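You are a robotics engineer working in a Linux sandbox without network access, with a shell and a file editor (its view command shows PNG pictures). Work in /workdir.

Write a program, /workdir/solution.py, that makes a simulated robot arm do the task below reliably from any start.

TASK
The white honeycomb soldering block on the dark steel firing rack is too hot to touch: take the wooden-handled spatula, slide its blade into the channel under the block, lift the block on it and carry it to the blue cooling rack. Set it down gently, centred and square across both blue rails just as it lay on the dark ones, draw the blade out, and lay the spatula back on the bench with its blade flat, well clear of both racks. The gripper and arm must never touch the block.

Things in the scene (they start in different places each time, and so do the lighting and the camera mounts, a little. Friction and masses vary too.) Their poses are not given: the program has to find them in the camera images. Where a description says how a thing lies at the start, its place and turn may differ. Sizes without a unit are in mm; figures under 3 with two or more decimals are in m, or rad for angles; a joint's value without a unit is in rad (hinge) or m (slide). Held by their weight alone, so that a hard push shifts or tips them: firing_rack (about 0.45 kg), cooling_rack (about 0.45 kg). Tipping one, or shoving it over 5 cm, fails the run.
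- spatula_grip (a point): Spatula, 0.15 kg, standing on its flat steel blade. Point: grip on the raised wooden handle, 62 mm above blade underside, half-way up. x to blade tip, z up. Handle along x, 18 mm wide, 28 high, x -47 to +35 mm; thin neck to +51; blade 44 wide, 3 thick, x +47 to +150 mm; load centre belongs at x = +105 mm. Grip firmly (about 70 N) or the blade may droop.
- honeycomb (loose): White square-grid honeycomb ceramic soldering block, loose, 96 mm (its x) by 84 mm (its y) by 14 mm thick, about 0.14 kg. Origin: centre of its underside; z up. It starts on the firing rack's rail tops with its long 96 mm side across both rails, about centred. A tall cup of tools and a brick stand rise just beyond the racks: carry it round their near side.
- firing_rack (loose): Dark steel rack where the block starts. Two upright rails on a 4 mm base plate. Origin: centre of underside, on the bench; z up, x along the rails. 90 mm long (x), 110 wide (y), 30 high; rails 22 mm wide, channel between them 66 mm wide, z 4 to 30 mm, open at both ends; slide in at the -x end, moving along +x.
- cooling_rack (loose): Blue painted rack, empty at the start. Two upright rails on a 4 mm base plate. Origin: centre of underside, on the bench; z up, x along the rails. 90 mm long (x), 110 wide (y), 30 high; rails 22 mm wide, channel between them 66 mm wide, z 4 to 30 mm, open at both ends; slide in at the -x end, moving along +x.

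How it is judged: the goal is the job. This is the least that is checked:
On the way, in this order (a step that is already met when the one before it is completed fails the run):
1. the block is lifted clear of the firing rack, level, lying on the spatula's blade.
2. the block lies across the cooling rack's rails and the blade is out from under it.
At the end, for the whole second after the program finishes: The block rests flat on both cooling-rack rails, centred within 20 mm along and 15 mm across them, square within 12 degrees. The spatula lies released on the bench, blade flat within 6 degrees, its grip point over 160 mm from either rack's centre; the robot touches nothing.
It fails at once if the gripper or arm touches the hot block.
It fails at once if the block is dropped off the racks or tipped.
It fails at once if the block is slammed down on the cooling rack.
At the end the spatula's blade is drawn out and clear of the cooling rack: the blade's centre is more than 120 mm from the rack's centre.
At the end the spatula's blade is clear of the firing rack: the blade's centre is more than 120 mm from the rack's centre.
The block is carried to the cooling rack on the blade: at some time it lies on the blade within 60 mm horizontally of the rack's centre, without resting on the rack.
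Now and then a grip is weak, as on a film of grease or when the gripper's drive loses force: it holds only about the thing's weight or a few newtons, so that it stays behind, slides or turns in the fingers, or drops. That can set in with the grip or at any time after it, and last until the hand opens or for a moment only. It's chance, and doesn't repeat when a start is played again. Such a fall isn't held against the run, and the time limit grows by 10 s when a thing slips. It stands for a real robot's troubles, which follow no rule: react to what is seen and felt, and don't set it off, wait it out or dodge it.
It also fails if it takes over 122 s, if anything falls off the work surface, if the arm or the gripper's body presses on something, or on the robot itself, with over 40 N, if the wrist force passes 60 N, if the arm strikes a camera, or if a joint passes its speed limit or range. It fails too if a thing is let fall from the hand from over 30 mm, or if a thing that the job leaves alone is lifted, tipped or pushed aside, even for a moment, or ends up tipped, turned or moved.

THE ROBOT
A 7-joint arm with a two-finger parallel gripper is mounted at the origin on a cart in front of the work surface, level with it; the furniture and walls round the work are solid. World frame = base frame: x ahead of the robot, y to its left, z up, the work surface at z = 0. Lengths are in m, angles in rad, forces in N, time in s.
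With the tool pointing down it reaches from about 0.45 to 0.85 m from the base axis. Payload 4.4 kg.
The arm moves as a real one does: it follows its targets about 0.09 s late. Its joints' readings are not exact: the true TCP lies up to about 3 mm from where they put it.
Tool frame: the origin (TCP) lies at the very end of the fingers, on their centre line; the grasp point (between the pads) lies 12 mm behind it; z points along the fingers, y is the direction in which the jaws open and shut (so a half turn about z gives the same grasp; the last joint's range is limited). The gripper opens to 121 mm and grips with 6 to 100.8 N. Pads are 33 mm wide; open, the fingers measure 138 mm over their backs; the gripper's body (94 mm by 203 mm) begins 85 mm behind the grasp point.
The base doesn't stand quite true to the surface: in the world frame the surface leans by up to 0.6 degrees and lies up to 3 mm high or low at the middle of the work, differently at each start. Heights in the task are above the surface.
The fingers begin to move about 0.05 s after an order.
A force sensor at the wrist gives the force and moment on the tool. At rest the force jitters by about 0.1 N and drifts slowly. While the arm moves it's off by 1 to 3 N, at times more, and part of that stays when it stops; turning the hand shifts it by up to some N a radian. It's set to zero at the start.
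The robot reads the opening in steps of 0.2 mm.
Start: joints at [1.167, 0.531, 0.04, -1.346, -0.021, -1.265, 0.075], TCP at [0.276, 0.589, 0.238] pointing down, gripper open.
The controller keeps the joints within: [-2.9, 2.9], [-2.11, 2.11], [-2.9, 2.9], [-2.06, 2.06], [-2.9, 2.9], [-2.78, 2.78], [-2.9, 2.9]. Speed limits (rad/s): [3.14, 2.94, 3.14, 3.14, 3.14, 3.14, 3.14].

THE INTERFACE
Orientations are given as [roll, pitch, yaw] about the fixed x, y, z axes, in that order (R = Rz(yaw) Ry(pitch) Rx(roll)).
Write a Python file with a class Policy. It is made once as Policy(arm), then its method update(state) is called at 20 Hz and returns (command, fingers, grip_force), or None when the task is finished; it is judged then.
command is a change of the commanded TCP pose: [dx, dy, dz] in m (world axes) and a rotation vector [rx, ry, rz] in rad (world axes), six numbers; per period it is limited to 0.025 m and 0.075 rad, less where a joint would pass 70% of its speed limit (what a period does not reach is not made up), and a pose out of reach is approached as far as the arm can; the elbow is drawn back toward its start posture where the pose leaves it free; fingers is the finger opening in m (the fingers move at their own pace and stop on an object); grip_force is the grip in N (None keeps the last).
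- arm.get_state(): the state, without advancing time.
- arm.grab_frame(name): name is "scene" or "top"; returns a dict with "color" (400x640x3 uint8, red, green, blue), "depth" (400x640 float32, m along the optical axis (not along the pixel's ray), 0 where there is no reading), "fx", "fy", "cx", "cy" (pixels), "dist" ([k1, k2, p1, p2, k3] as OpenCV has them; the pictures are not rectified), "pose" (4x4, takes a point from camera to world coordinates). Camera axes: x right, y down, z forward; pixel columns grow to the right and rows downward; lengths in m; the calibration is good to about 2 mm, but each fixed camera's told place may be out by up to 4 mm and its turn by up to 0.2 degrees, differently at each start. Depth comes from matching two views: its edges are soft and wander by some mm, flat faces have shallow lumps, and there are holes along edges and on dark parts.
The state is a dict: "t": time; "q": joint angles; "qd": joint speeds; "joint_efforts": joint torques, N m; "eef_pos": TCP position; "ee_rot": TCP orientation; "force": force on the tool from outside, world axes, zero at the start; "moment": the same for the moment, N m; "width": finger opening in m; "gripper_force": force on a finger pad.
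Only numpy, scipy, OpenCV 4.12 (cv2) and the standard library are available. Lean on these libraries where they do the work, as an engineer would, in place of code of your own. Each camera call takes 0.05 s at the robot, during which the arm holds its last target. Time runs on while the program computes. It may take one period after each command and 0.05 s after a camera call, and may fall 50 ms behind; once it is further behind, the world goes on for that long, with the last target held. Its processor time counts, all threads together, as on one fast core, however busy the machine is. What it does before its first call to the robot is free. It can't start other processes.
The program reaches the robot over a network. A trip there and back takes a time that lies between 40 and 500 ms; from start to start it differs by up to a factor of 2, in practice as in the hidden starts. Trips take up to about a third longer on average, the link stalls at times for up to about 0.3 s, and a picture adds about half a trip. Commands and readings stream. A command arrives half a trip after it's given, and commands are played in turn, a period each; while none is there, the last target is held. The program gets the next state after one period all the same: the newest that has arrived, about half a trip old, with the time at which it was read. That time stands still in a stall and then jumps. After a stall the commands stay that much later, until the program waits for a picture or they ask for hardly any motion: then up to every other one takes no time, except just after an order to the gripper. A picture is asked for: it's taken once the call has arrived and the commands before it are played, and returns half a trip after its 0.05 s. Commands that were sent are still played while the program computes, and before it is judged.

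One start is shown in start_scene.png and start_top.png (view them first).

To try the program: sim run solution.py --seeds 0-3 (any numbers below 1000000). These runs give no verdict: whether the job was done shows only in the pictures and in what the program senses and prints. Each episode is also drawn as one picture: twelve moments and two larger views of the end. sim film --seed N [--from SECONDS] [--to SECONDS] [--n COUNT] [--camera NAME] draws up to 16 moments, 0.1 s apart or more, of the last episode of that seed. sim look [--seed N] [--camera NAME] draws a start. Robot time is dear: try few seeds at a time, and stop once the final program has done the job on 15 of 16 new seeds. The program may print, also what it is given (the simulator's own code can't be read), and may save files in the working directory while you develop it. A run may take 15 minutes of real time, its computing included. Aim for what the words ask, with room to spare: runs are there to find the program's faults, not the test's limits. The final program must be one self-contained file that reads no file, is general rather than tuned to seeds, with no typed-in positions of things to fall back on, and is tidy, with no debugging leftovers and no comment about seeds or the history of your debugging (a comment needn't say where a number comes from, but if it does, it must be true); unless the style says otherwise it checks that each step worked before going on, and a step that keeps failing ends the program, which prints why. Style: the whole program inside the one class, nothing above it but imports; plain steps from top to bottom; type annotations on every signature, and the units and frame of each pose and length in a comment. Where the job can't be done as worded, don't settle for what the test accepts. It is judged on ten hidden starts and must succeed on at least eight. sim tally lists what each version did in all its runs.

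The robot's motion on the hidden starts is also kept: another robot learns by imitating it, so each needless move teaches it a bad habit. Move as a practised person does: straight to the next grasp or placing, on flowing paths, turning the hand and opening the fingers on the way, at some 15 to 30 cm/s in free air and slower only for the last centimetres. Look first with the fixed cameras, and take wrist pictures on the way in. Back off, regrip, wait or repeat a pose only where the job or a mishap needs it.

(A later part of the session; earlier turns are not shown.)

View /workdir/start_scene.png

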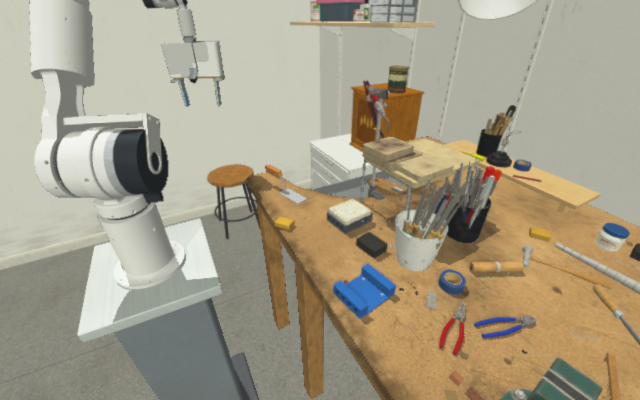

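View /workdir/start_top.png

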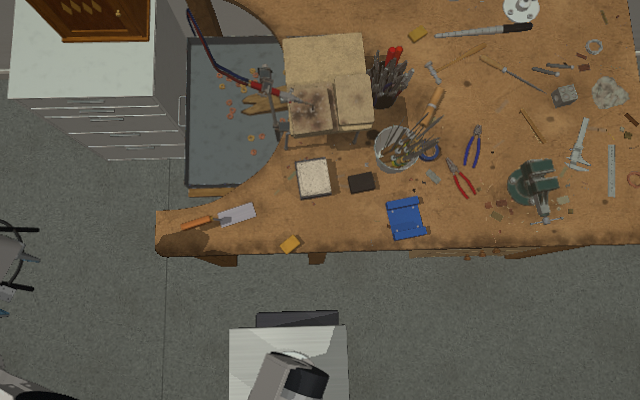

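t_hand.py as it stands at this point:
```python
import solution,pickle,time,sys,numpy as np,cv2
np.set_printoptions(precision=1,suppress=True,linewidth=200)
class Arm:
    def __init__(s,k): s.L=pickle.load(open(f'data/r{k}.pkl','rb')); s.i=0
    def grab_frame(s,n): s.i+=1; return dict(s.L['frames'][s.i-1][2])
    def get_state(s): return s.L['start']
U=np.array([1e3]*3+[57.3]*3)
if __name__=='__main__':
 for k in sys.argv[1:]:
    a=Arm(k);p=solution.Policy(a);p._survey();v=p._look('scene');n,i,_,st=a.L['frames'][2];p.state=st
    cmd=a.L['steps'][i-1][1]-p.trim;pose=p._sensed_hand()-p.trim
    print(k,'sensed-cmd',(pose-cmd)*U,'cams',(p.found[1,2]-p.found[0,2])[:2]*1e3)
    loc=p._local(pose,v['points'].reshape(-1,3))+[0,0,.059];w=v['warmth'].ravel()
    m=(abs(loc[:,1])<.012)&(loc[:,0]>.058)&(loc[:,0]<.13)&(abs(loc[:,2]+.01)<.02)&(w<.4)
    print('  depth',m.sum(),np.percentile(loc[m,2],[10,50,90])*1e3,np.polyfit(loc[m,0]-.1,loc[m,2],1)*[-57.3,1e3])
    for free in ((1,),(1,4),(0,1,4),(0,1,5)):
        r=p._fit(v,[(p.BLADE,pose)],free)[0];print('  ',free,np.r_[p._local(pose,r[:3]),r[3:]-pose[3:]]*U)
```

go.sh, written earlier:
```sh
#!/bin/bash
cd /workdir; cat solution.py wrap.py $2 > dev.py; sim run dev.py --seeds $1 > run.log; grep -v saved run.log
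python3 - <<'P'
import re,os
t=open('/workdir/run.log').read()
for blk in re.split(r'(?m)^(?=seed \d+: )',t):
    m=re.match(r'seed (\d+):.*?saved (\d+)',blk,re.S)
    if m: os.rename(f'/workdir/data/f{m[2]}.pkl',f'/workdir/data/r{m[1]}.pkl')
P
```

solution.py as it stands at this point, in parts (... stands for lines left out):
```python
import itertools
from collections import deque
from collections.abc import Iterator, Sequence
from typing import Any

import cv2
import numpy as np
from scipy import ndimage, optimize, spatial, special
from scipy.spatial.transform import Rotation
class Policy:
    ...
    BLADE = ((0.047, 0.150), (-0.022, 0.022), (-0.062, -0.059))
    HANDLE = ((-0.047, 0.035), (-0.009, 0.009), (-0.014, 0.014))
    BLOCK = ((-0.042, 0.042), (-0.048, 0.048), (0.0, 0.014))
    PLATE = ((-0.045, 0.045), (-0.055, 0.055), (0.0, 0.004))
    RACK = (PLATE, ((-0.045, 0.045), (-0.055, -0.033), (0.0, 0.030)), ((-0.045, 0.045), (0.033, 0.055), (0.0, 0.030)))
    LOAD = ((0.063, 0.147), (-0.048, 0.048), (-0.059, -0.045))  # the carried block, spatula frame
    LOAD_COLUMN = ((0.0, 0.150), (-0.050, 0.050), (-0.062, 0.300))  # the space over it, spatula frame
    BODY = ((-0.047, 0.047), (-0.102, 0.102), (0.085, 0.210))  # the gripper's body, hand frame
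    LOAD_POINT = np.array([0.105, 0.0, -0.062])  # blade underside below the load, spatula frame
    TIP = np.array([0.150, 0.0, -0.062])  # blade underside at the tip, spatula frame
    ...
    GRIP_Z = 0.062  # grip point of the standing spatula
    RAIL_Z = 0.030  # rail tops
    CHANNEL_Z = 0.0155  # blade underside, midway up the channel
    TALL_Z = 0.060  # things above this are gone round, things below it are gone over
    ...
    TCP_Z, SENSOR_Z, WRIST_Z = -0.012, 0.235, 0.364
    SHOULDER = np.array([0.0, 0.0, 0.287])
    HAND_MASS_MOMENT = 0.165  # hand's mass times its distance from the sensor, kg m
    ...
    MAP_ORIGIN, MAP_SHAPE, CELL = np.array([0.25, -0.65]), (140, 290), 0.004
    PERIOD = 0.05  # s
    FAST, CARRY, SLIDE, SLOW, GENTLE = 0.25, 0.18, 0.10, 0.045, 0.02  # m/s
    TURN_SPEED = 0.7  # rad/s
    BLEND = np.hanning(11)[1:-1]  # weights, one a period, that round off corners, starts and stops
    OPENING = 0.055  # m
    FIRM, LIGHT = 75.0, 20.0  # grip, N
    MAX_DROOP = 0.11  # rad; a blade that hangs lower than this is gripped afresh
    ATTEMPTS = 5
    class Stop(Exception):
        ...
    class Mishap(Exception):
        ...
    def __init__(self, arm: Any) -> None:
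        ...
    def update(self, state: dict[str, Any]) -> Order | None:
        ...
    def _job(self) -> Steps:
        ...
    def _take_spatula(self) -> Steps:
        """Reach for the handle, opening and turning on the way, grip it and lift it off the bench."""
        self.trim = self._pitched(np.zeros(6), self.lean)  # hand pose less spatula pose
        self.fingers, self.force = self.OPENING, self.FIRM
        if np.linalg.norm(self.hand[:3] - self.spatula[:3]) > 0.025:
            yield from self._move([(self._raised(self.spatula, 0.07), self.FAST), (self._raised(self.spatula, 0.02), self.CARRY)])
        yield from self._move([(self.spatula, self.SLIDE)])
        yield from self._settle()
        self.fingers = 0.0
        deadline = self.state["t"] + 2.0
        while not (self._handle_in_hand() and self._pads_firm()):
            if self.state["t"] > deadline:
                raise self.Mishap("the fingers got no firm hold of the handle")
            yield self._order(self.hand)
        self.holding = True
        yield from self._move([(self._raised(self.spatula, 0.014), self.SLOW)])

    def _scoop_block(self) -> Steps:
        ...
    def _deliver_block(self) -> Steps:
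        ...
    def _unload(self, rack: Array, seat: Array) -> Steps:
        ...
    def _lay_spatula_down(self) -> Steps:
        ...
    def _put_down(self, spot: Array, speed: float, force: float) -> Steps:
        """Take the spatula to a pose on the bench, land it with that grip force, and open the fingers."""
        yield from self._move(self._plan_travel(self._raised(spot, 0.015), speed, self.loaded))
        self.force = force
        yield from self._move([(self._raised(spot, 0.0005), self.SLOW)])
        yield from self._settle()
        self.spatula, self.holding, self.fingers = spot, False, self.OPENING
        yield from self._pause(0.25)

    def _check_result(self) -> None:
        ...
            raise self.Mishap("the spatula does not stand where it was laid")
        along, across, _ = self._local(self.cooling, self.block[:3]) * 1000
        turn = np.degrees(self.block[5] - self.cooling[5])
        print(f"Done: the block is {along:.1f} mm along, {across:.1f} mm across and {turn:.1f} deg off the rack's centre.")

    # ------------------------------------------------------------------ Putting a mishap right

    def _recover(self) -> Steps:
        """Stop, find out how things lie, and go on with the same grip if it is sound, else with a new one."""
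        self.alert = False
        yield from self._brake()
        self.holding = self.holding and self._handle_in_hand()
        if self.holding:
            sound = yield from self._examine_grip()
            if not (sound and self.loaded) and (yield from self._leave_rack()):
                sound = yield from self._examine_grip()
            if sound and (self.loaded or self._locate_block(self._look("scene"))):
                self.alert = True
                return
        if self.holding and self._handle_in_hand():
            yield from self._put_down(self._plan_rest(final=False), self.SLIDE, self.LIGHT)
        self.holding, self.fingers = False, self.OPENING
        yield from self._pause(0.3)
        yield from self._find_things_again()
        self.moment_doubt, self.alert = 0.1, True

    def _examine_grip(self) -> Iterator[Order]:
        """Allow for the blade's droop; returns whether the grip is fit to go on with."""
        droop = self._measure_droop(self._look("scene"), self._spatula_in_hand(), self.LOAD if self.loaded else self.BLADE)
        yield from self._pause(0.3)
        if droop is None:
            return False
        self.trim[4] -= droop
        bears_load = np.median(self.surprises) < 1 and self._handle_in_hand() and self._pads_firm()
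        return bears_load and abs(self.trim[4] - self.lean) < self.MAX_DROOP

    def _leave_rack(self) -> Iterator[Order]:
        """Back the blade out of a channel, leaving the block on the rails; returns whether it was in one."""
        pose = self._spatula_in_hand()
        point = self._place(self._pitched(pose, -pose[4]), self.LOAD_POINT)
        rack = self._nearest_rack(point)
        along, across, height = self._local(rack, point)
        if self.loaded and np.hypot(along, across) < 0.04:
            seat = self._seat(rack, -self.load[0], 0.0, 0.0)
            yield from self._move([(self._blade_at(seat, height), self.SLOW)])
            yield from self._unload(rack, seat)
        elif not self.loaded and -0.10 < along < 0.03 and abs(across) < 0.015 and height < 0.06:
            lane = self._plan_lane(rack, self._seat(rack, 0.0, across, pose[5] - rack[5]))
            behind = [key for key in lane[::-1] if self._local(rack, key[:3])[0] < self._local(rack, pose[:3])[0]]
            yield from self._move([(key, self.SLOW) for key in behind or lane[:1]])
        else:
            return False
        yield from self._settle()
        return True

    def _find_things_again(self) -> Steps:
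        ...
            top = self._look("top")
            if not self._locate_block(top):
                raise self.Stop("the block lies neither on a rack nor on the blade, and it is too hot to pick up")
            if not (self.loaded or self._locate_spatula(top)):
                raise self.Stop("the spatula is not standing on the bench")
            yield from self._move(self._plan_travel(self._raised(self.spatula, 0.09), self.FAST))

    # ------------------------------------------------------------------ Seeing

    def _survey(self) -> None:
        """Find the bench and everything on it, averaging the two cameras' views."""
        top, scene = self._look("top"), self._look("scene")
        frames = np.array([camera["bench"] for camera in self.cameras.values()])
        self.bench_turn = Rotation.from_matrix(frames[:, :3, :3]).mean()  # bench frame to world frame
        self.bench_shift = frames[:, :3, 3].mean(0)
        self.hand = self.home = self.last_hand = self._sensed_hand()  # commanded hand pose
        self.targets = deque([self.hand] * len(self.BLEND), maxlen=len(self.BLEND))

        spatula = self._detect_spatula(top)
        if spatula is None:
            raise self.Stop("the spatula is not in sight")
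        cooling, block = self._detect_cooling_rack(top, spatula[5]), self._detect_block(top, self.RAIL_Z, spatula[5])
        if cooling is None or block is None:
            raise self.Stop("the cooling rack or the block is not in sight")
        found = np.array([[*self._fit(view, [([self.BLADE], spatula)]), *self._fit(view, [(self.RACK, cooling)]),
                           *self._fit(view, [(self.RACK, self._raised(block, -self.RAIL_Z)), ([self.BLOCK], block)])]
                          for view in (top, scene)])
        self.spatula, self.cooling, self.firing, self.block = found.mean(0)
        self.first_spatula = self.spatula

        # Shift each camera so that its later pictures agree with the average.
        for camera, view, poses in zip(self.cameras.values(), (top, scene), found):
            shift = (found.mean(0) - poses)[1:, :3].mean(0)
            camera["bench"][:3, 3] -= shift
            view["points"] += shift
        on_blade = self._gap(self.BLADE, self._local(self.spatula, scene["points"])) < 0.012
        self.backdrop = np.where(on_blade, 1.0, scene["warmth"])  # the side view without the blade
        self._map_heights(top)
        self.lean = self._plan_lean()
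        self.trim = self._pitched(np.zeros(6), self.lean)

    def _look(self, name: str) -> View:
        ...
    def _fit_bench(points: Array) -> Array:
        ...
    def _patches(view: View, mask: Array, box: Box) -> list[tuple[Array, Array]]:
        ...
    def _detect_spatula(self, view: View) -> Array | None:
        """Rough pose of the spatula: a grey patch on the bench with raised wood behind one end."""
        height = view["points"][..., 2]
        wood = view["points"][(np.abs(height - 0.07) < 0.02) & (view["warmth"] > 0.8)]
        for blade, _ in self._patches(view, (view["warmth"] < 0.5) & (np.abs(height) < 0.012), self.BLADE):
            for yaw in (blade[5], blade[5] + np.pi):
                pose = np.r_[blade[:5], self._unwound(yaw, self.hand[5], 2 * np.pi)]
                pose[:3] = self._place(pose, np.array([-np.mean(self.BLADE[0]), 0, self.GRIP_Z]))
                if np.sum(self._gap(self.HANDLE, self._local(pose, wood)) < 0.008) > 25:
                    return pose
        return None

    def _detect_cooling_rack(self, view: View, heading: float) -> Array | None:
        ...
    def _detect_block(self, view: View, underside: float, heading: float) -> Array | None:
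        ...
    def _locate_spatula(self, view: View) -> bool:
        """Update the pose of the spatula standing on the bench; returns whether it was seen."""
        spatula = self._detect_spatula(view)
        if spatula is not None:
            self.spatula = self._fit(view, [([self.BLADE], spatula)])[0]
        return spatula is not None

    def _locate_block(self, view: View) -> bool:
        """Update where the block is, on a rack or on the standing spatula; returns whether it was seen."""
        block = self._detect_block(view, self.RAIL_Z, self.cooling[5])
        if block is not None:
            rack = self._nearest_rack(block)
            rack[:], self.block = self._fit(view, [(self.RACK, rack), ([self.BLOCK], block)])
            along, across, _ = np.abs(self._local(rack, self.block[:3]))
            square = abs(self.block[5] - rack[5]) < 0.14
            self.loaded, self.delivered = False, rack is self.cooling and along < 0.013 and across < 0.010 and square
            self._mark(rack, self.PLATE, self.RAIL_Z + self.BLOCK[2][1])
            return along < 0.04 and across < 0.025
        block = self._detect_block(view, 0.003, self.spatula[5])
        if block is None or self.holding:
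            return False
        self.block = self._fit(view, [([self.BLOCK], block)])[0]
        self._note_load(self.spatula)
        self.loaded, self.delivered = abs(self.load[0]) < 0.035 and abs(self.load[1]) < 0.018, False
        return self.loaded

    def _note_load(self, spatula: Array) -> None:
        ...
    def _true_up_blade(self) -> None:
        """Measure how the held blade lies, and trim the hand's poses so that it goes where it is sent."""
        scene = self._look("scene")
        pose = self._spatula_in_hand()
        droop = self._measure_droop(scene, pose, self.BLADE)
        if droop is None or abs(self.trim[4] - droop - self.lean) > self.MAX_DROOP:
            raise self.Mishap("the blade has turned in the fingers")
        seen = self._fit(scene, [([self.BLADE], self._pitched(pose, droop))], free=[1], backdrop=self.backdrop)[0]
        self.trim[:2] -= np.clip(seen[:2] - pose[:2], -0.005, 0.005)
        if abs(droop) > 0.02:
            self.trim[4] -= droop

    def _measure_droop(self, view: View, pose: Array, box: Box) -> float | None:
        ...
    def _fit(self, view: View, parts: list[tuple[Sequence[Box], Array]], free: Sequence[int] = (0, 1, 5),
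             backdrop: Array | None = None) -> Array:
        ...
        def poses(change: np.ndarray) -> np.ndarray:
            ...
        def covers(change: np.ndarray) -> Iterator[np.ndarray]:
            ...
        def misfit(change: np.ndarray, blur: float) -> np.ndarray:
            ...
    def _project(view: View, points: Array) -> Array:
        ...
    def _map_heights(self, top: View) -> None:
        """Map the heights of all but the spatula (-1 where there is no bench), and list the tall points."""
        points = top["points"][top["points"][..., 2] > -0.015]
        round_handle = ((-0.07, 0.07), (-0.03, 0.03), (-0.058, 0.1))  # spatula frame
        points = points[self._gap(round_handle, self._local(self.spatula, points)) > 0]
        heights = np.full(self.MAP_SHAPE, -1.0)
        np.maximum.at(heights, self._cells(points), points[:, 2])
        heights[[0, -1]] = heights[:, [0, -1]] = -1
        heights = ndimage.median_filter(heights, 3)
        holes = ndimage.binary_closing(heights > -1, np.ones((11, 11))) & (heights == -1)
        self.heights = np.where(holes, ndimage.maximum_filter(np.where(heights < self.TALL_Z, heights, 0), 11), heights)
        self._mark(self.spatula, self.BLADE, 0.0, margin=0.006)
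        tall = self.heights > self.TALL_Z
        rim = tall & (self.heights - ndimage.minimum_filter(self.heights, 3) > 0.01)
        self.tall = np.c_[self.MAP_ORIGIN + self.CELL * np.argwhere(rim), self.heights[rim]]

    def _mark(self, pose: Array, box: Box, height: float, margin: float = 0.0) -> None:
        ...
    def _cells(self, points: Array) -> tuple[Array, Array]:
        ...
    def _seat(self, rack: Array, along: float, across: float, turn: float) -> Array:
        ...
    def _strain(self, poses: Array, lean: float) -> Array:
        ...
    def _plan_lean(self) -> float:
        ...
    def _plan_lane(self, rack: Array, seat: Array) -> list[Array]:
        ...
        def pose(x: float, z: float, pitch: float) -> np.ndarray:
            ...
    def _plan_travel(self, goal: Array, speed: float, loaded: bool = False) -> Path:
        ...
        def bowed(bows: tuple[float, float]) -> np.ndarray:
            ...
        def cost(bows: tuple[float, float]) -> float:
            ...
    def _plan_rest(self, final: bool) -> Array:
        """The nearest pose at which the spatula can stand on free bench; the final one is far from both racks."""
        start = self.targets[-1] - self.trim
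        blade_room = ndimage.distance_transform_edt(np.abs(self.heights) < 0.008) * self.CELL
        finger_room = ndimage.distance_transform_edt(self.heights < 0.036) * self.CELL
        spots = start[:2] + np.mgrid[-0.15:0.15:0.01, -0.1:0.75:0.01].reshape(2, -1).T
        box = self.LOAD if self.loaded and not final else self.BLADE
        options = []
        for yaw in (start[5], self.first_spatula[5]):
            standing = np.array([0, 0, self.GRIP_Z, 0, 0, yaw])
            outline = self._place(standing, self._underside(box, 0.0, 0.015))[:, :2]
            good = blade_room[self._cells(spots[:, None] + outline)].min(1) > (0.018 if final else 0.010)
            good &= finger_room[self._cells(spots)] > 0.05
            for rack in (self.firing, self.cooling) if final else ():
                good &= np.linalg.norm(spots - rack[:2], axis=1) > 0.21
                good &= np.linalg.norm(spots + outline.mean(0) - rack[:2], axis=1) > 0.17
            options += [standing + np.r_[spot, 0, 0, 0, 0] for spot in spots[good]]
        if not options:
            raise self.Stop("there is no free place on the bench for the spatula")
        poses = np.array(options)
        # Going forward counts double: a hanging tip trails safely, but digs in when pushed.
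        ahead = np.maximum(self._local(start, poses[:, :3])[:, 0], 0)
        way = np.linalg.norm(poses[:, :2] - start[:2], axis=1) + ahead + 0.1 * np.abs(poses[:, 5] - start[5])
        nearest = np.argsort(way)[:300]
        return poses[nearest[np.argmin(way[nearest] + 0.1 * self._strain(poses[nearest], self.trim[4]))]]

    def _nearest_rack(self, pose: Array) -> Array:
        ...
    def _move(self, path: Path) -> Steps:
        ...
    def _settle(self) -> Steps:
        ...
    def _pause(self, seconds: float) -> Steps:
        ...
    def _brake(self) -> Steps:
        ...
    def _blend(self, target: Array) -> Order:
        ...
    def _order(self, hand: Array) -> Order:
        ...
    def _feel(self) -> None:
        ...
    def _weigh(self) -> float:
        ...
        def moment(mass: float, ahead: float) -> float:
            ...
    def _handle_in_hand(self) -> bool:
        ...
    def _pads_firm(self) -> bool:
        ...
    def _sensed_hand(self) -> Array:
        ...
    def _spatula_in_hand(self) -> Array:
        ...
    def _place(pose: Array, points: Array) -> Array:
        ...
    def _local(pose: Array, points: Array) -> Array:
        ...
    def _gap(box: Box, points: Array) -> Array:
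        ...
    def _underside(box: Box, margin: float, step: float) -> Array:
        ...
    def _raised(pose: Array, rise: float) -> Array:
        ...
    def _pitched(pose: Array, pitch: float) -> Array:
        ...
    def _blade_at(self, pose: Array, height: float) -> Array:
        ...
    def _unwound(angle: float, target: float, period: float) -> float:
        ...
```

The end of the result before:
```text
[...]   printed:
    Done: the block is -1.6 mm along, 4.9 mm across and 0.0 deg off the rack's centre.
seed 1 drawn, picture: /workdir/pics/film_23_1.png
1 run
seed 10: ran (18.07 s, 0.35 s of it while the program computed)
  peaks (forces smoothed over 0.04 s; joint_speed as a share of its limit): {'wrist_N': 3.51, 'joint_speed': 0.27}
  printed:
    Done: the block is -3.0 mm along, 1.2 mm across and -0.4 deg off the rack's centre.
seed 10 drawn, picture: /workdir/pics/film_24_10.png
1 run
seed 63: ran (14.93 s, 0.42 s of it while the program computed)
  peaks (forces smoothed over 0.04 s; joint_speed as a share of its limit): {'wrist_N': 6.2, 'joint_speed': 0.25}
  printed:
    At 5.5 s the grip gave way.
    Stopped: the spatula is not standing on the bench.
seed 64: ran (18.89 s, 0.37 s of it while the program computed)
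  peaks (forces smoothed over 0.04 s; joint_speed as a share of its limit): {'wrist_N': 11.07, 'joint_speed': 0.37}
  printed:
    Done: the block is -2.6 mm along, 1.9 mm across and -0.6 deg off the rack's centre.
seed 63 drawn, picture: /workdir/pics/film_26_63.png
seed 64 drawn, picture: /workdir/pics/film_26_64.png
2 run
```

```bash
cd /workdir; python3 lg.py 26 63 64 1; sim film --seed 63 --from 4.4 --to 7.4 --n 16 --camera scene
```

View /workdir/pics/g.png

View /workdir/pics/film_26_63.png

```text
26 end err [ 0.3  0.4 36.9  1.8  0.3  1.3] [('top', 0, 0.36), ('scene', 0, 0.95), ('scene', 73, 5.4), ('scene', 115, 8.03), ('scene', 160, 10.88), ('top', 346, 20.72), ('scene', 347, 21.23), ('top', 347, 21.73)]
63 end err [-17.2  47.2  -2.   -2.4  -2.    0.4] [('top', 0, 0.34), ('scene', 0, 0.88), ('scene', 97, 6.52), ('scene', 153, 9.82), ('top', 195, 12.45), ('scene', 196, 13.02), ('top', 196, 13.49)]
64 end err [ 0.9  0.6 43.8  2.7  0.2 -0.3] [('top', 0, 0.42), ('scene', 0, 1.07), ('scene', 113, 7.62), ('top', 271, 16.15), ('scene', 272, 16.81), ('top', 272, 17.42)]
1 end err [-0.3  0.1 20.7 -0.7 -0.9  0.5] [('top', 0, 0.28), ('scene', 0, 0.74), ('scene', 111, 6.97), ('top', 266, 15.1), ('scene', 267, 15.56), ('top', 267, 15.94)]
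picture: /workdir/pics/part_1_63.png
```

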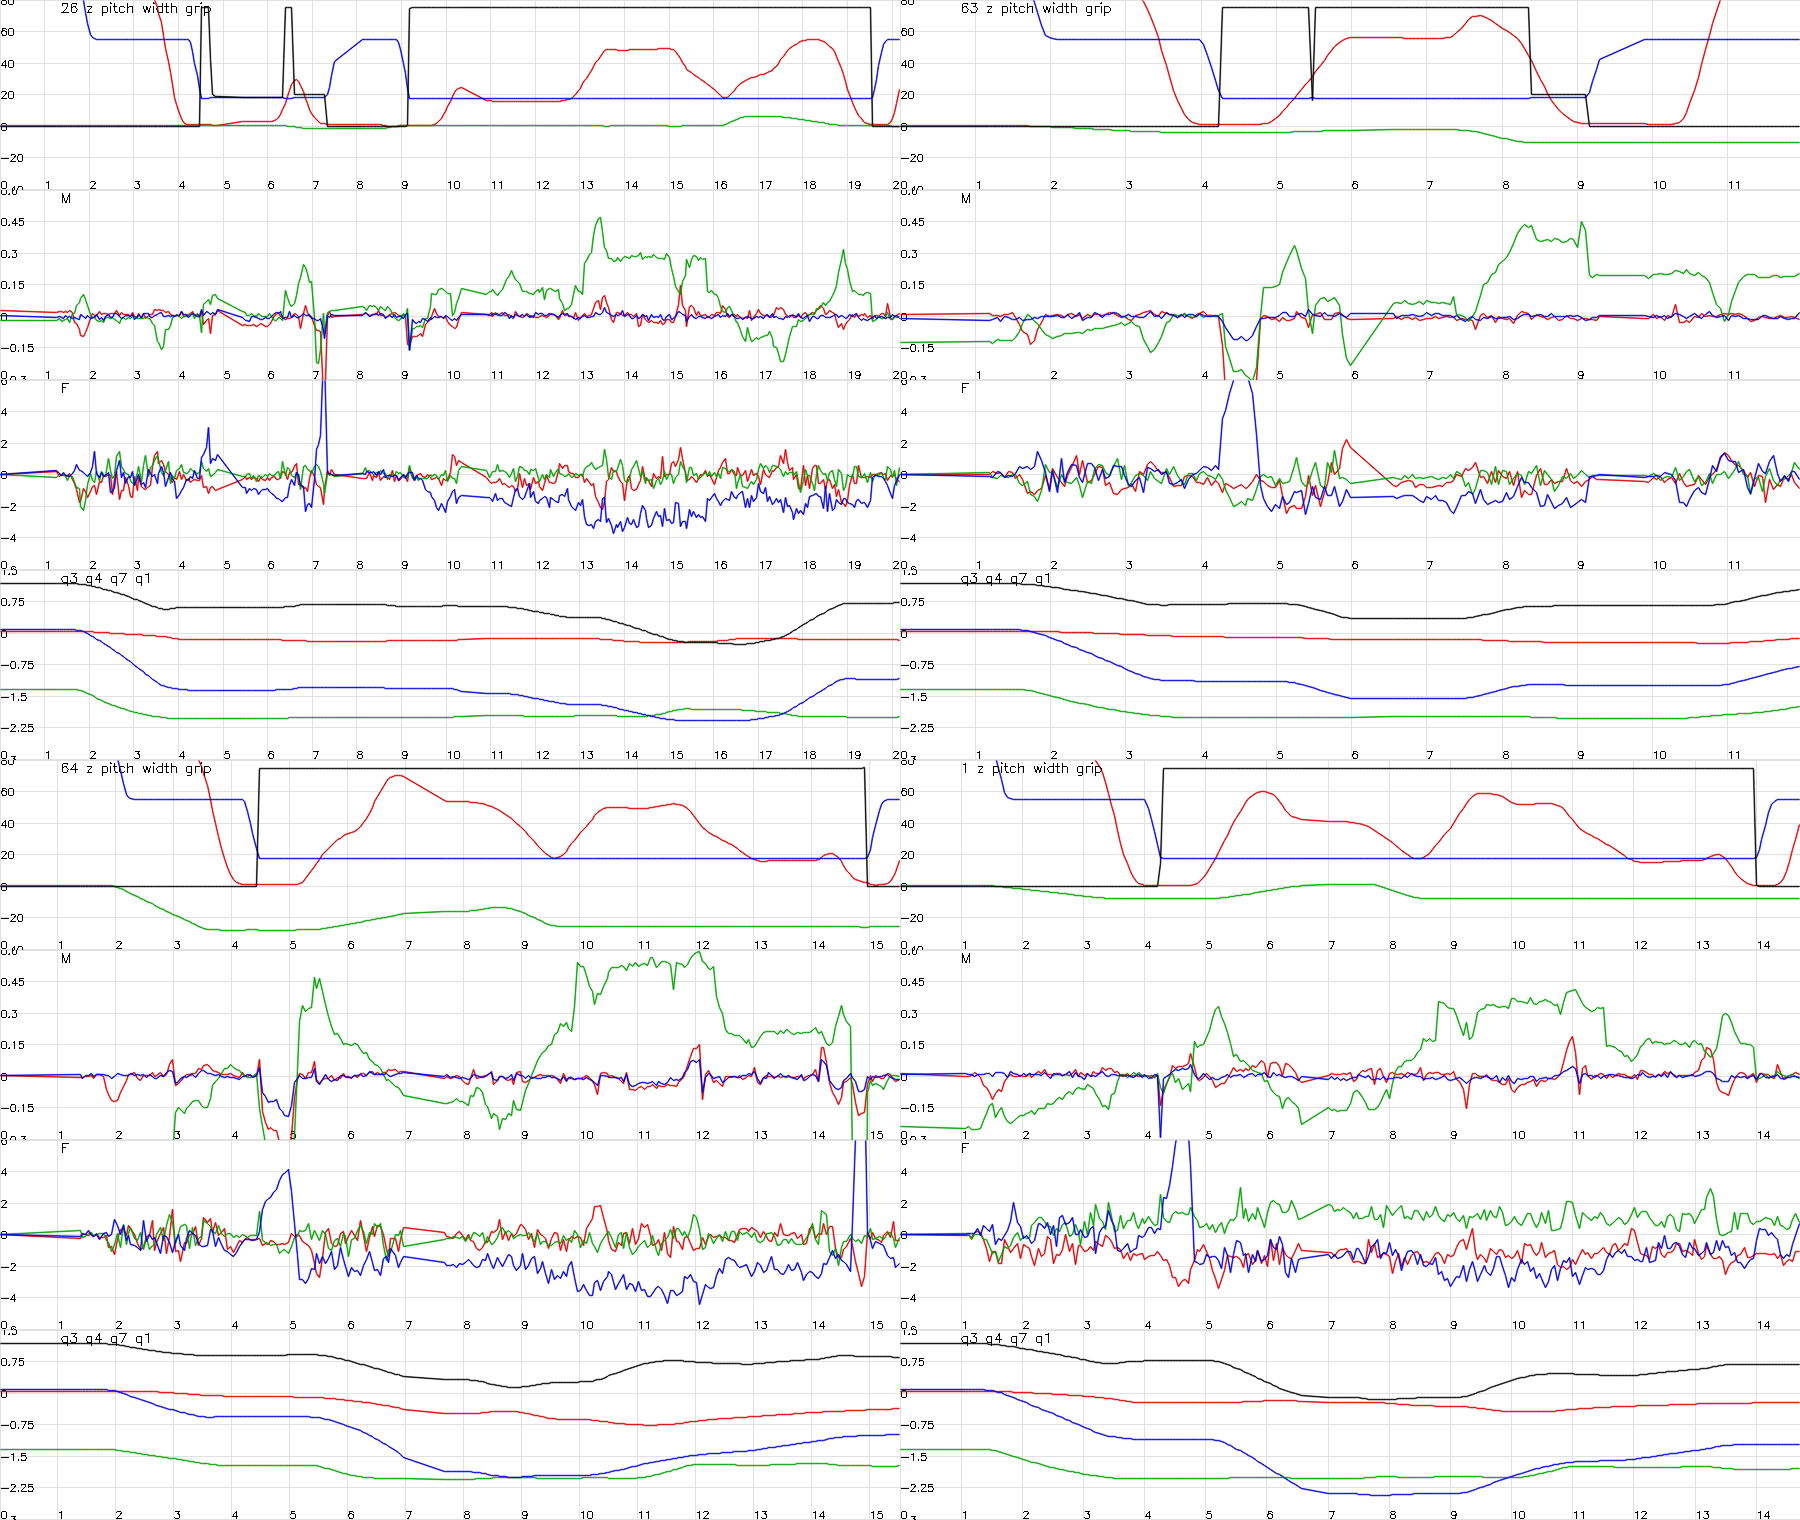

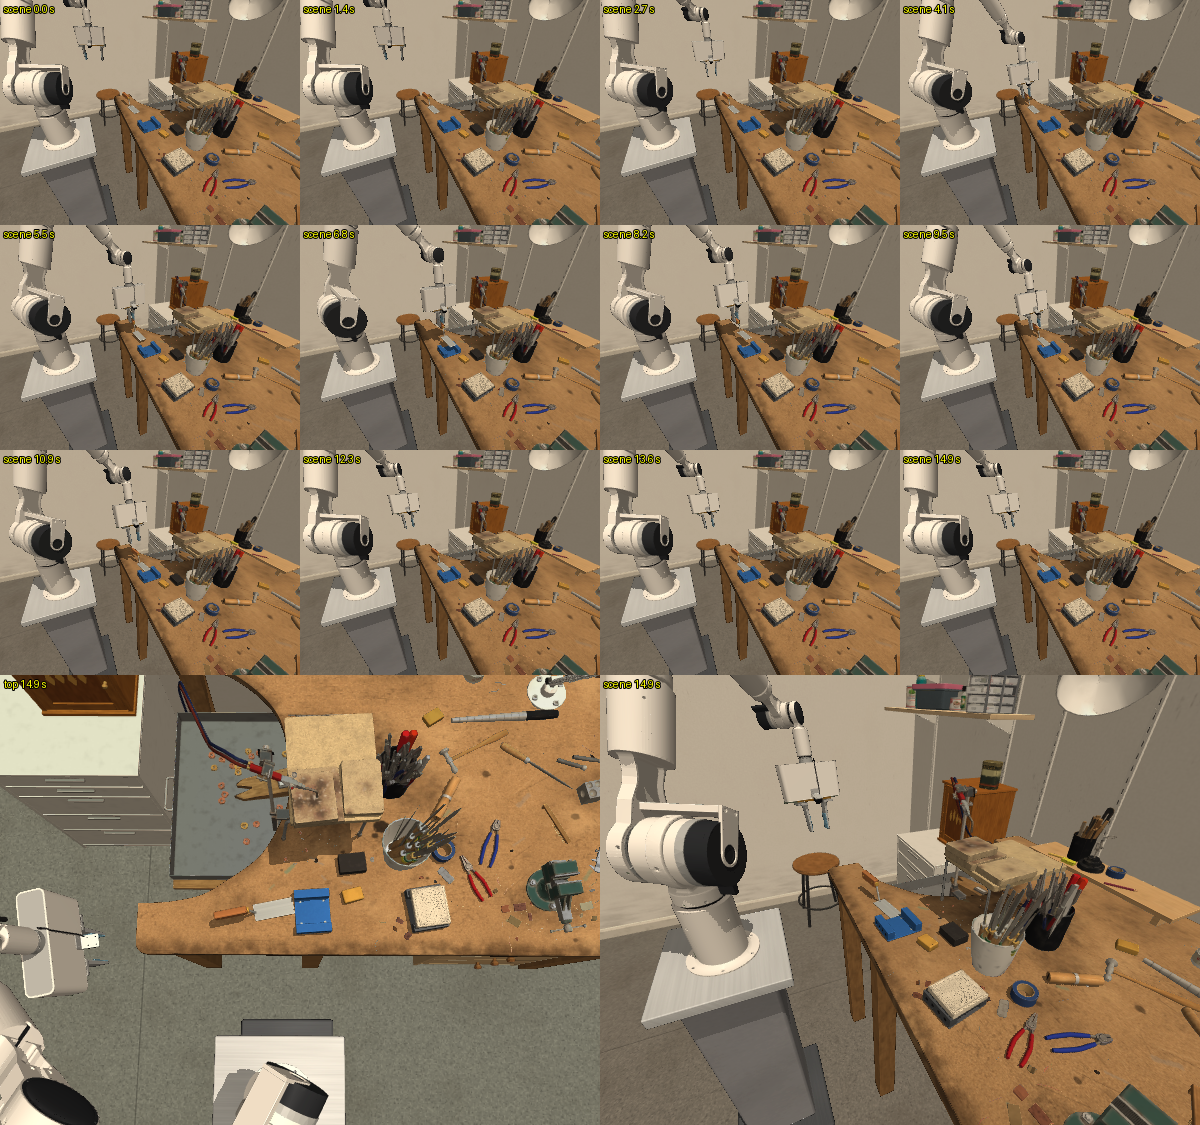

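```bash
cd /workdir; cat > ed.py <<'E'
s=open('/workdir/solution.py').read()
def rep(a,b):
    global s
    assert s.count(a)==1,(s.count(a),a)
    s=s.replace(a,b)
def save(): open('/workdir/solution.py','w').write(s)
E
python3 - <<'E'
from ed import *
rep('''        self.trim = self._pitched(np.zeros(6), self.lean)  # hand pose less spatula pose
''','''        self.trim[4] = self.lean
''')
rep('''        self.trim = self._pitched(np.zeros(6), self.lean)

''','''        self.trim = self._pitched(np.zeros(6), self.lean)  # the hand's pose less the spatula's

''')
rep('''        yield from self._move(self._plan_travel(self._raised(spot, 0.015), speed, self.loaded))
''','''        if np.linalg.norm((self.targets[-1] - self.trim - spot)[:2]) > 0.005:
            yield from self._move(self._plan_travel(self._raised(spot, 0.015), speed, self.loaded))
''')
rep("if abs(droop) > 0.02:","if droop > 0.03:  # less is within the error of the measurement")
rep('''        height = view["points"][..., 2]
        wood = view["points"][(np.abs(height - 0.07) < 0.02) & (view["warmth"] > 0.8)]
        for blade, _ in self._patches(view, (view["warmth"] < 0.5) & (np.abs(height) < 0.012), self.BLADE):
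''','''        height = view["points"][..., 2]
        wood = view["points"][(np.abs(height - 0.07) < 0.02) & (view["warmth"] > 0.8)]
        steel = (np.abs(view["warmth"] - 0.1) < 0.4) & (np.abs(height) < 0.012)
        for rack in (self.firing, self.cooling):
            steel[steel] = self._gap(self.PLATE[:2], self._local(rack, view["points"][steel])[:, :2]) > 0.004
        for blade, _ in self._patches(view, steel, self.BLADE):
''')
rep('''        spatula = self._detect_spatula(top)
        if spatula is None:
            raise self.Stop("the spatula is not in sight")
        cooling, block = self._detect_cooling_rack(top, spatula[5]), self._detect_block(top, self.RAIL_Z, spatula[5])
        if cooling is None or block is None:
            raise self.Stop("the cooling rack or the block is not in sight")
        found = np.array([[*self._fit(view, [([self.BLADE], spatula)]), *self._fit(view, [(self.RACK, cooling)]),
                           *self._fit(view, [(self.RACK, self._raised(block, -self.RAIL_Z)), ([self.BLOCK], block)])]
                          for view in (top, scene)])
''','''        # The racks are entered from the hand's side, and their rails run about parallel.
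        self.cooling = self._detect_cooling_rack(top, self.hand[5])
        block = None if self.cooling is None else self._detect_block(top, self.RAIL_Z, self.cooling[5])
        if block is None:
            raise self.Stop("the cooling rack or the block is not in sight")
        self.firing = self._raised(block, -self.RAIL_Z)
        spatula = self._detect_spatula(top)
        if spatula is None:
            raise self.Stop("the spatula is not in sight")
        found = np.array([[*self._fit(view, [([self.BLADE], spatula)]), *self._fit(view, [(self.RACK, self.cooling)]),
                           *self._fit(view, [(self.RACK, self.firing), ([self.BLOCK], block)])] for view in (top, scene)])
''')
rep('''        self._mark(self.spatula, self.BLADE, 0.0, margin=0.006)
''','''        self._mark(self.spatula, self.BLADE, 0.0, margin=0.004)
        self._mark(self.cooling, self.PLATE, self.RAIL_Z)
''')
rep('''        along, across, height = self._local(rack, point)
''','''        along, across, height = self._local(rack, point)
        tip_is_low = self._place(pose, self.TIP)[2] < self.RAIL_Z + 0.004
''')
rep("-0.10 < along < 0.03 and abs(across) < 0.015 and height < 0.06:","tip_is_low and -0.10 < along < 0.03 and abs(across) < 0.013:")
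rep("self._seat(rack, 0.0, across, pose[5] - rack[5]))","self._seat(rack, 0.0, np.clip(across, -0.006, 0.006), pose[5] - rack[5]))")
rep('''        block = self._detect_block(view, self.RAIL_Z, self.cooling[5])
        if block is not None:
            rack =''','''        cooling = None if self.delivered else self._detect_cooling_rack(view, self.cooling[5])
        if cooling is not None:
            self.cooling[:] = self._fit(view, [(self.RACK, cooling)])[0]
            self._mark(self.cooling, self.PLATE, self.RAIL_Z)
        block = self._detect_block(view, self.RAIL_Z, self.cooling[5])
        if block is not None:
            rack =''')
rep('''"""Update where the block is, on a rack or on the standing spatula; returns whether it was seen."""''','''"""Update the racks and the block; returns whether the block lies on one or on the standing spatula."""''')
rep("> (0.018 if final else 0.010)","> (0.018 if final else 0.012)")
save()
E
cat > t_det.py <<'E'
from t_hand import *
for k in sys.argv[1:]:
    a=Arm(k);p=solution.Policy(a);p._survey()
    print(k,'lean',round(p.lean*57.3),end=' ')
    a.i=1;v=p._look('scene');c=p._detect_cooling_rack(v,p.cooling[5]);print('cool scene',None if c is None else ((p._fit(v,[(p.RACK,c)])[0]-p.cooling)*U)[[0,1,5]],end=' ')
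    while a.i<len(a.L['frames']):
        n=a.L['frames'][a.i][0];v=p._look(n);d=p._detect_spatula(v);c=p._detect_cooling_rack(v,p.cooling[5])
        print('|',n,'S' if d is not None else '-',None if c is None else ((p._fit(v,[(p.RACK,c)])[0]-p.cooling)*U)[[0,1,5]],end=' ')
    print()
E
python3 t_det.py 63 26 25 1 10 64 3 4 9 11; OMP_NUM_THREADS=1 python3 t_plan.py $(seq 0 11) | cut -c1-200
```

```text
63 lean -4 cool scene None | scene - None | scene S None | top S [ 0.1 -0.3  0.2] | scene S None | top S [ 0.1 -0.3  0.2] 
26 lean 0 cool scene [ 0.6 -1.  -0.1] | scene S [ 0.7 -1.  -0.1] | scene S [ 0.7 -1.  -0.1] | scene - [ 0.7 -1.  -0.1] | top S None | scene S None | top S None 
25 lean 4 cool scene [-0.7  0.  -0.2] | scene - [-0.7  0.  -0.2] | top S None | scene S None | top S None 
1 lean -8 cool scene None | scene - None | top S None | scene S None | top S None 
10 lean -24 cool scene None | scene - [-8.9  5.9 81. ] | top S None | scene S None | top S None 
64 lean -28 cool scene None | scene - None | top S None | scene S None | top S None 
3 lean 8 cool scene None | scene - [  4.4 -13.2  22. ] | scene S None | scene S None | top S None 
4 lean -32 cool scene [-0.2 -0.8 -0. ] | scene - [-0.2 -0.8 -0. ] | scene S [-22.  -16.4 -31.8] | scene S [-18.9 -11.9 -38.2] | top S None 
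9 lean 8 cool scene None | scene - None | scene S [ -5.8  -0.3 -79.2] | scene S None | top - None 
11 lean -32 cool scene [-0.  -0.3  0. ] | scene - [-0.  -0.3  0. ] | scene S None | scene S None | top S None 
0 T 12.95 cpu [0.41, 0.04, 0.06] lean -12 gap 20 24 reach 0.464 [0, 6] scene det [ 0.8  2.6 -1.6] [ 3.3  2.7 -0.7]
1 T 12.75 cpu [0.37, 0.03, 0.05, 0.03] lean -8 gap 12 8 reach 0.467 [9, 0] scene det [-4.1  1.   2.2] [ 5.4  3.3 -2.1]
2 T 13.25 cpu [0.32, 0.04] lean -8 gap 31 31 reach 0.491 [0, 0] scene det [-3.6 -3.   2.4] [-1.2  3.6  0. ]
3 T 12.85 cpu [0.36, 0.04] lean 8 gap 30 44 reach 0.477 [3, 0] scene det [ 2.7 -0.6 -2.1] [3.5 2.1 0.3]
4 T 13.4 cpu [0.34, 0.04, 0.06, 0.04] lean -32 gap 27 33 reach 0.458 [0, 3] scene det [-0.1  3.1 -1. ] [0.3 0.5 1.6]
5 T 13.15 cpu [0.36, 0.04] lean -16 gap 18 13 reach 0.477 [0, 0] scene det [-0.3  3.  -0.2] [ 1.3  1.4 -1.2]
6 T 12.8 cpu [0.33, 0.04] lean 0 gap 34 21 reach 0.482 [0, 0] scene det [ 3.8  2.9 -1. ] [-0.3  1.5 -0.5]
7 T 13.2 cpu [0.32, 0.04, 0.04] lean 0 gap 33 31 reach 0.486 [0, 0] scene det [-0.6  1.7  0.9] [2.5 2.4 0.9]
8 T 13.05 cpu [0.41, 0.04, 0.04] lean 0 gap 13 48 reach 0.485 [0, 3] scene det [-3.9  4.4  0.4] [ 3.6  2.  -1.4]
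9 T 12.0 cpu [0.31, 0.03] lean 8 gap 59 23 reach 0.465 [12, 3] scene det [-1.4  3.2 -0.1] [ 2.1  0.6 -0.4]
10 T 12.95 cpu [0.35, 0.04, 0.03] lean -24 gap 29 21 reach 0.466 [12, 0] scene det [ 0.7  5.5 -0.1] [ 0.9  0.4 -0. ]
11 T 12.6 cpu [0.32, 0.04, 0.05] lean -32 gap 15 21 reach 0.457 [0, 0] scene det [ 1.6  2.7 -1. ] [ 0.2  3.5 -0.2]
```

```bash
cd /workdir; python3 - <<'E'
from ed import *
rep('''        cooling = None if self.delivered else self._detect_cooling_rack(view, self.cooling[5])
        if cooling is not None:
            self.cooling[:] = self._fit(view, [(self.RACK, cooling)])[0]
            self._mark(self.cooling, self.PLATE, self.RAIL_Z)
''','')
rep('''"""Update the racks and the block; returns whether the block lies on one or on the standing spatula."""''','''"""Update the block's pose and its rack's; returns whether it lies on a rack or on the standing spatula."""''')
a=s.index("    def _recover(self)");b=s.index("    def _leave_rack(self)")
import ed
ed.s=ed.s.replace(ed.s[ed.s.index("    def _recover(self)"):ed.s.index("    def _leave_rack(self)")],'''    def _recover(self) -> Steps:
        """Stop, find out how things lie, and go on with the same grip if it is sound, else with a new one."""
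        self.alert = False
        yield from self._brake()
        if self.holding and self._handle_in_hand():
            self.alert = yield from self._examine_grip()
            if not (self.alert and self.loaded) and self._rack_at_blade() is not None:
                self.alert = False
                yield from self._leave_rack(self._rack_at_blade())
                self.alert = yield from self._examine_grip()
            if self.alert:
                return
            if self._handle_in_hand():
                yield from self._put_down(self._plan_rest(final=False), self.SLIDE, self.LIGHT)
        self.holding, self.fingers = False, self.OPENING
        yield from self._pause(0.3)
        yield from self._find_things_again()
        self.moment_doubt, self.alert = 0.1, True

    def _examine_grip(self) -> Generator[Order, None, bool]:
        """Allow for the blade's droop; returns whether all is fit to go on with the same grip."""
        scene = self._look("scene")
        droop = self._measure_droop(scene, self._spatula_in_hand(), self.LOAD if self.loaded else self.BLADE)
        yield from self._pause(0.3)
        if droop is None:
            return False
        self.trim[4] -= droop
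        bears_load = np.median(self.surprises) < 1 and self._handle_in_hand() and self._pads_firm()
        if not bears_load or abs(self.trim[4] - self.lean) > self.MAX_DROOP or self._cooling_rack_moved(scene):
            return False
        return self.loaded or self._locate_block(scene)

    def _rack_at_blade(self) -> Array | None:
        """The rack that the carried block is over, or in whose channel the bare blade is, if any."""
        pose = self._spatula_in_hand()
        point = self._place(self._pitched(pose, -pose[4]), self.LOAD_POINT)
        rack = self._nearest_rack(point)
        along, across, _ = self._local(rack, point)
        if self.loaded:
            return rack if np.hypot(along, across) < 0.04 else None
        tip_is_low = self._place(pose, self.TIP)[2] < self.RAIL_Z + 0.004
        return rack if tip_is_low and -0.10 < along < 0.03 and abs(across) < 0.013 else None

''')
ed.s=ed.s.replace(ed.s[ed.s.index("    def _leave_rack(self)"):ed.s.index("    # ------------------------------------------------------------------ Seeing")],'''    def _leave_rack(self, rack: Array) -> Steps:
        """Back the blade out of the rack's channel, leaving the block on the rails."""
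        pose = self._spatula_in_hand()
        if self.loaded:
            seat = self._seat(rack, -self.load[0], 0.0, 0.0)
            yield from self._move([(self._blade_at(seat, pose[2] - self.GRIP_Z), self.SLOW)])
            yield from self._unload(rack, seat)
        else:
            lane = self._plan_lane(rack, self._seat(rack, 0.0, 0.0, 0.0))
            behind = [key for key in lane[:0:-1] if self._local(pose, key[:3])[0] < 0]
            yield from self._move([(key, self.SLOW) for key in behind + lane[:1]])
        yield from self._settle()
        self.loaded = self.under_block = False

    def _find_things_again(self) -> Steps:
        """Locate the block and the free spatula, from the side or else, with the arm drawn aside, from above."""
        scene = self._look("scene")
        seen = self._locate_block(scene) and (self.loaded or self._locate_spatula(scene)) and not self._cooling_rack_moved(scene)
        if seen and np.linalg.norm(self.hand[:3] - self.spatula[:3]) < 0.025:
            return
        lifted = self._blade_at(self.hand, 0.09)
        yield from self._move([(lifted, self.CARRY)])
        if not seen:
            aside = np.r_[(self.home[:2] + self.first_spatula[:2]) / 2, lifted[2:]]
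            yield from self._move(self._plan_travel(aside, self.FAST))
            yield from self._settle()
            top = self._look("top")
            if not self._locate_block(top):
                raise self.Stop("the block lies neither on a rack nor on the blade, and it is too hot to pick up")
            if not (self.loaded or self._locate_spatula(top)):
                raise self.Stop("the spatula is not standing on the bench")
            if self.loaded or self._nearest_rack(self.block) is not self.cooling:
                self._locate_cooling_rack(top)
        yield from self._move(self._plan_travel(self._raised(self.spatula, 0.09), self.FAST))

''')
rep('''    def _locate_block(self, view''','''    def _locate_cooling_rack(self, top: View) -> None:
        """Update the pose of the empty cooling rack."""
        cooling = self._detect_cooling_rack(top, self.cooling[5])
        if cooling is None:
            raise self.Stop("the cooling rack is no longer in sight")
        self.cooling = self._fit(top, [(self.RACK, cooling)])[0]
        self._mark(self.cooling, self.PLATE, self.RAIL_Z)

    def _cooling_rack_moved(self, scene: View) -> bool:
        """Whether the side view shows blue paint where it showed wood at the start."""
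        low = np.abs(scene["points"][..., 2] - 0.015) < 0.02
        return np.sum(low & (scene["warmth"] < -0.25) & (self.backdrop > 0.7)) > 20

    def _locate_block(self, view''')
rep("from collections.abc import Iterator","from collections.abc import Generator, Iterator")
save()
E
cat > t_det.py <<'E'
from t_hand import *
for k in sys.argv[1:]:
    a=Arm(k);p=solution.Policy(a);p._survey();print(k,end=' ')
    while a.i<len(a.L['frames']):
        n=a.L['frames'][a.i][0];v=p._look(n)
        if n=='scene': print(np.sum((np.abs(v["points"][..., 2] - 0.015) < 0.02) & (v["warmth"] < -0.25) & (p.backdrop > 0.7)),end=' ')
    print()
E
python3 t_det.py 63 26 25 1 10 64 3 4 9 11
cat > inj.py <<'E'

_Logged = Policy
class Policy(_Logged):
    """Test harness: drops the grip force for DUR s, DELAY s into a chosen step."""
    def __init__(self, arm):
        self._n=None; super().__init__(arm)
    def update(self, state):
        if HIDE and state['gripper_force']>2 and self.force==self.FIRM: state=dict(state,gripper_force=75.)
        c=super().update(state)
        if c is None or self._n is None: return c
        self._n+=1
        if self._n>DELAY*20 and self.fingers>0: self._n=10**6
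        if DELAY*20<self._n<=(DELAY+DUR)*20: return c[0],c[1],6.0
        return c
def _hook(name):
    f=getattr(_Base,name)
    def g(self,*a):
        if self._n is None: self._n=0
        return f(self,*a)
    setattr(Policy,name,g)
_hook(STEP)
E
cat > inj.sh <<'E'
#!/bin/bash
# seed step delay dur hide
cd /workdir; (echo "STEP='$2';DELAY=$3;DUR=$4;HIDE=$5"; cat inj.py) > inj_cfg.py; ./go.sh $1 inj_cfg.py
E
chmod +x inj.sh; ./inj.sh 100 _deliver_block 0.9 30 0
```

```text
63 0 0 0 
26 0 0 0 0 
25 0 0 
1 0 0 
10 0 0 
64 0 0 
3 0 0 0 
4 0 0 0 
9 0 0 0 
11 0 0 0 
seed 100: ran (7.59 s, 0.45 s of it while the program computed)
  peaks (forces smoothed over 0.04 s; joint_speed as a share of its limit): {'wrist_N': 5.37, 'joint_speed': 0.23}
  printed:
    Stopped: the way into the rack's channel is blocked.
seed 100 drawn, picture: /workdir/pics/film_27_100.png
1 run
```

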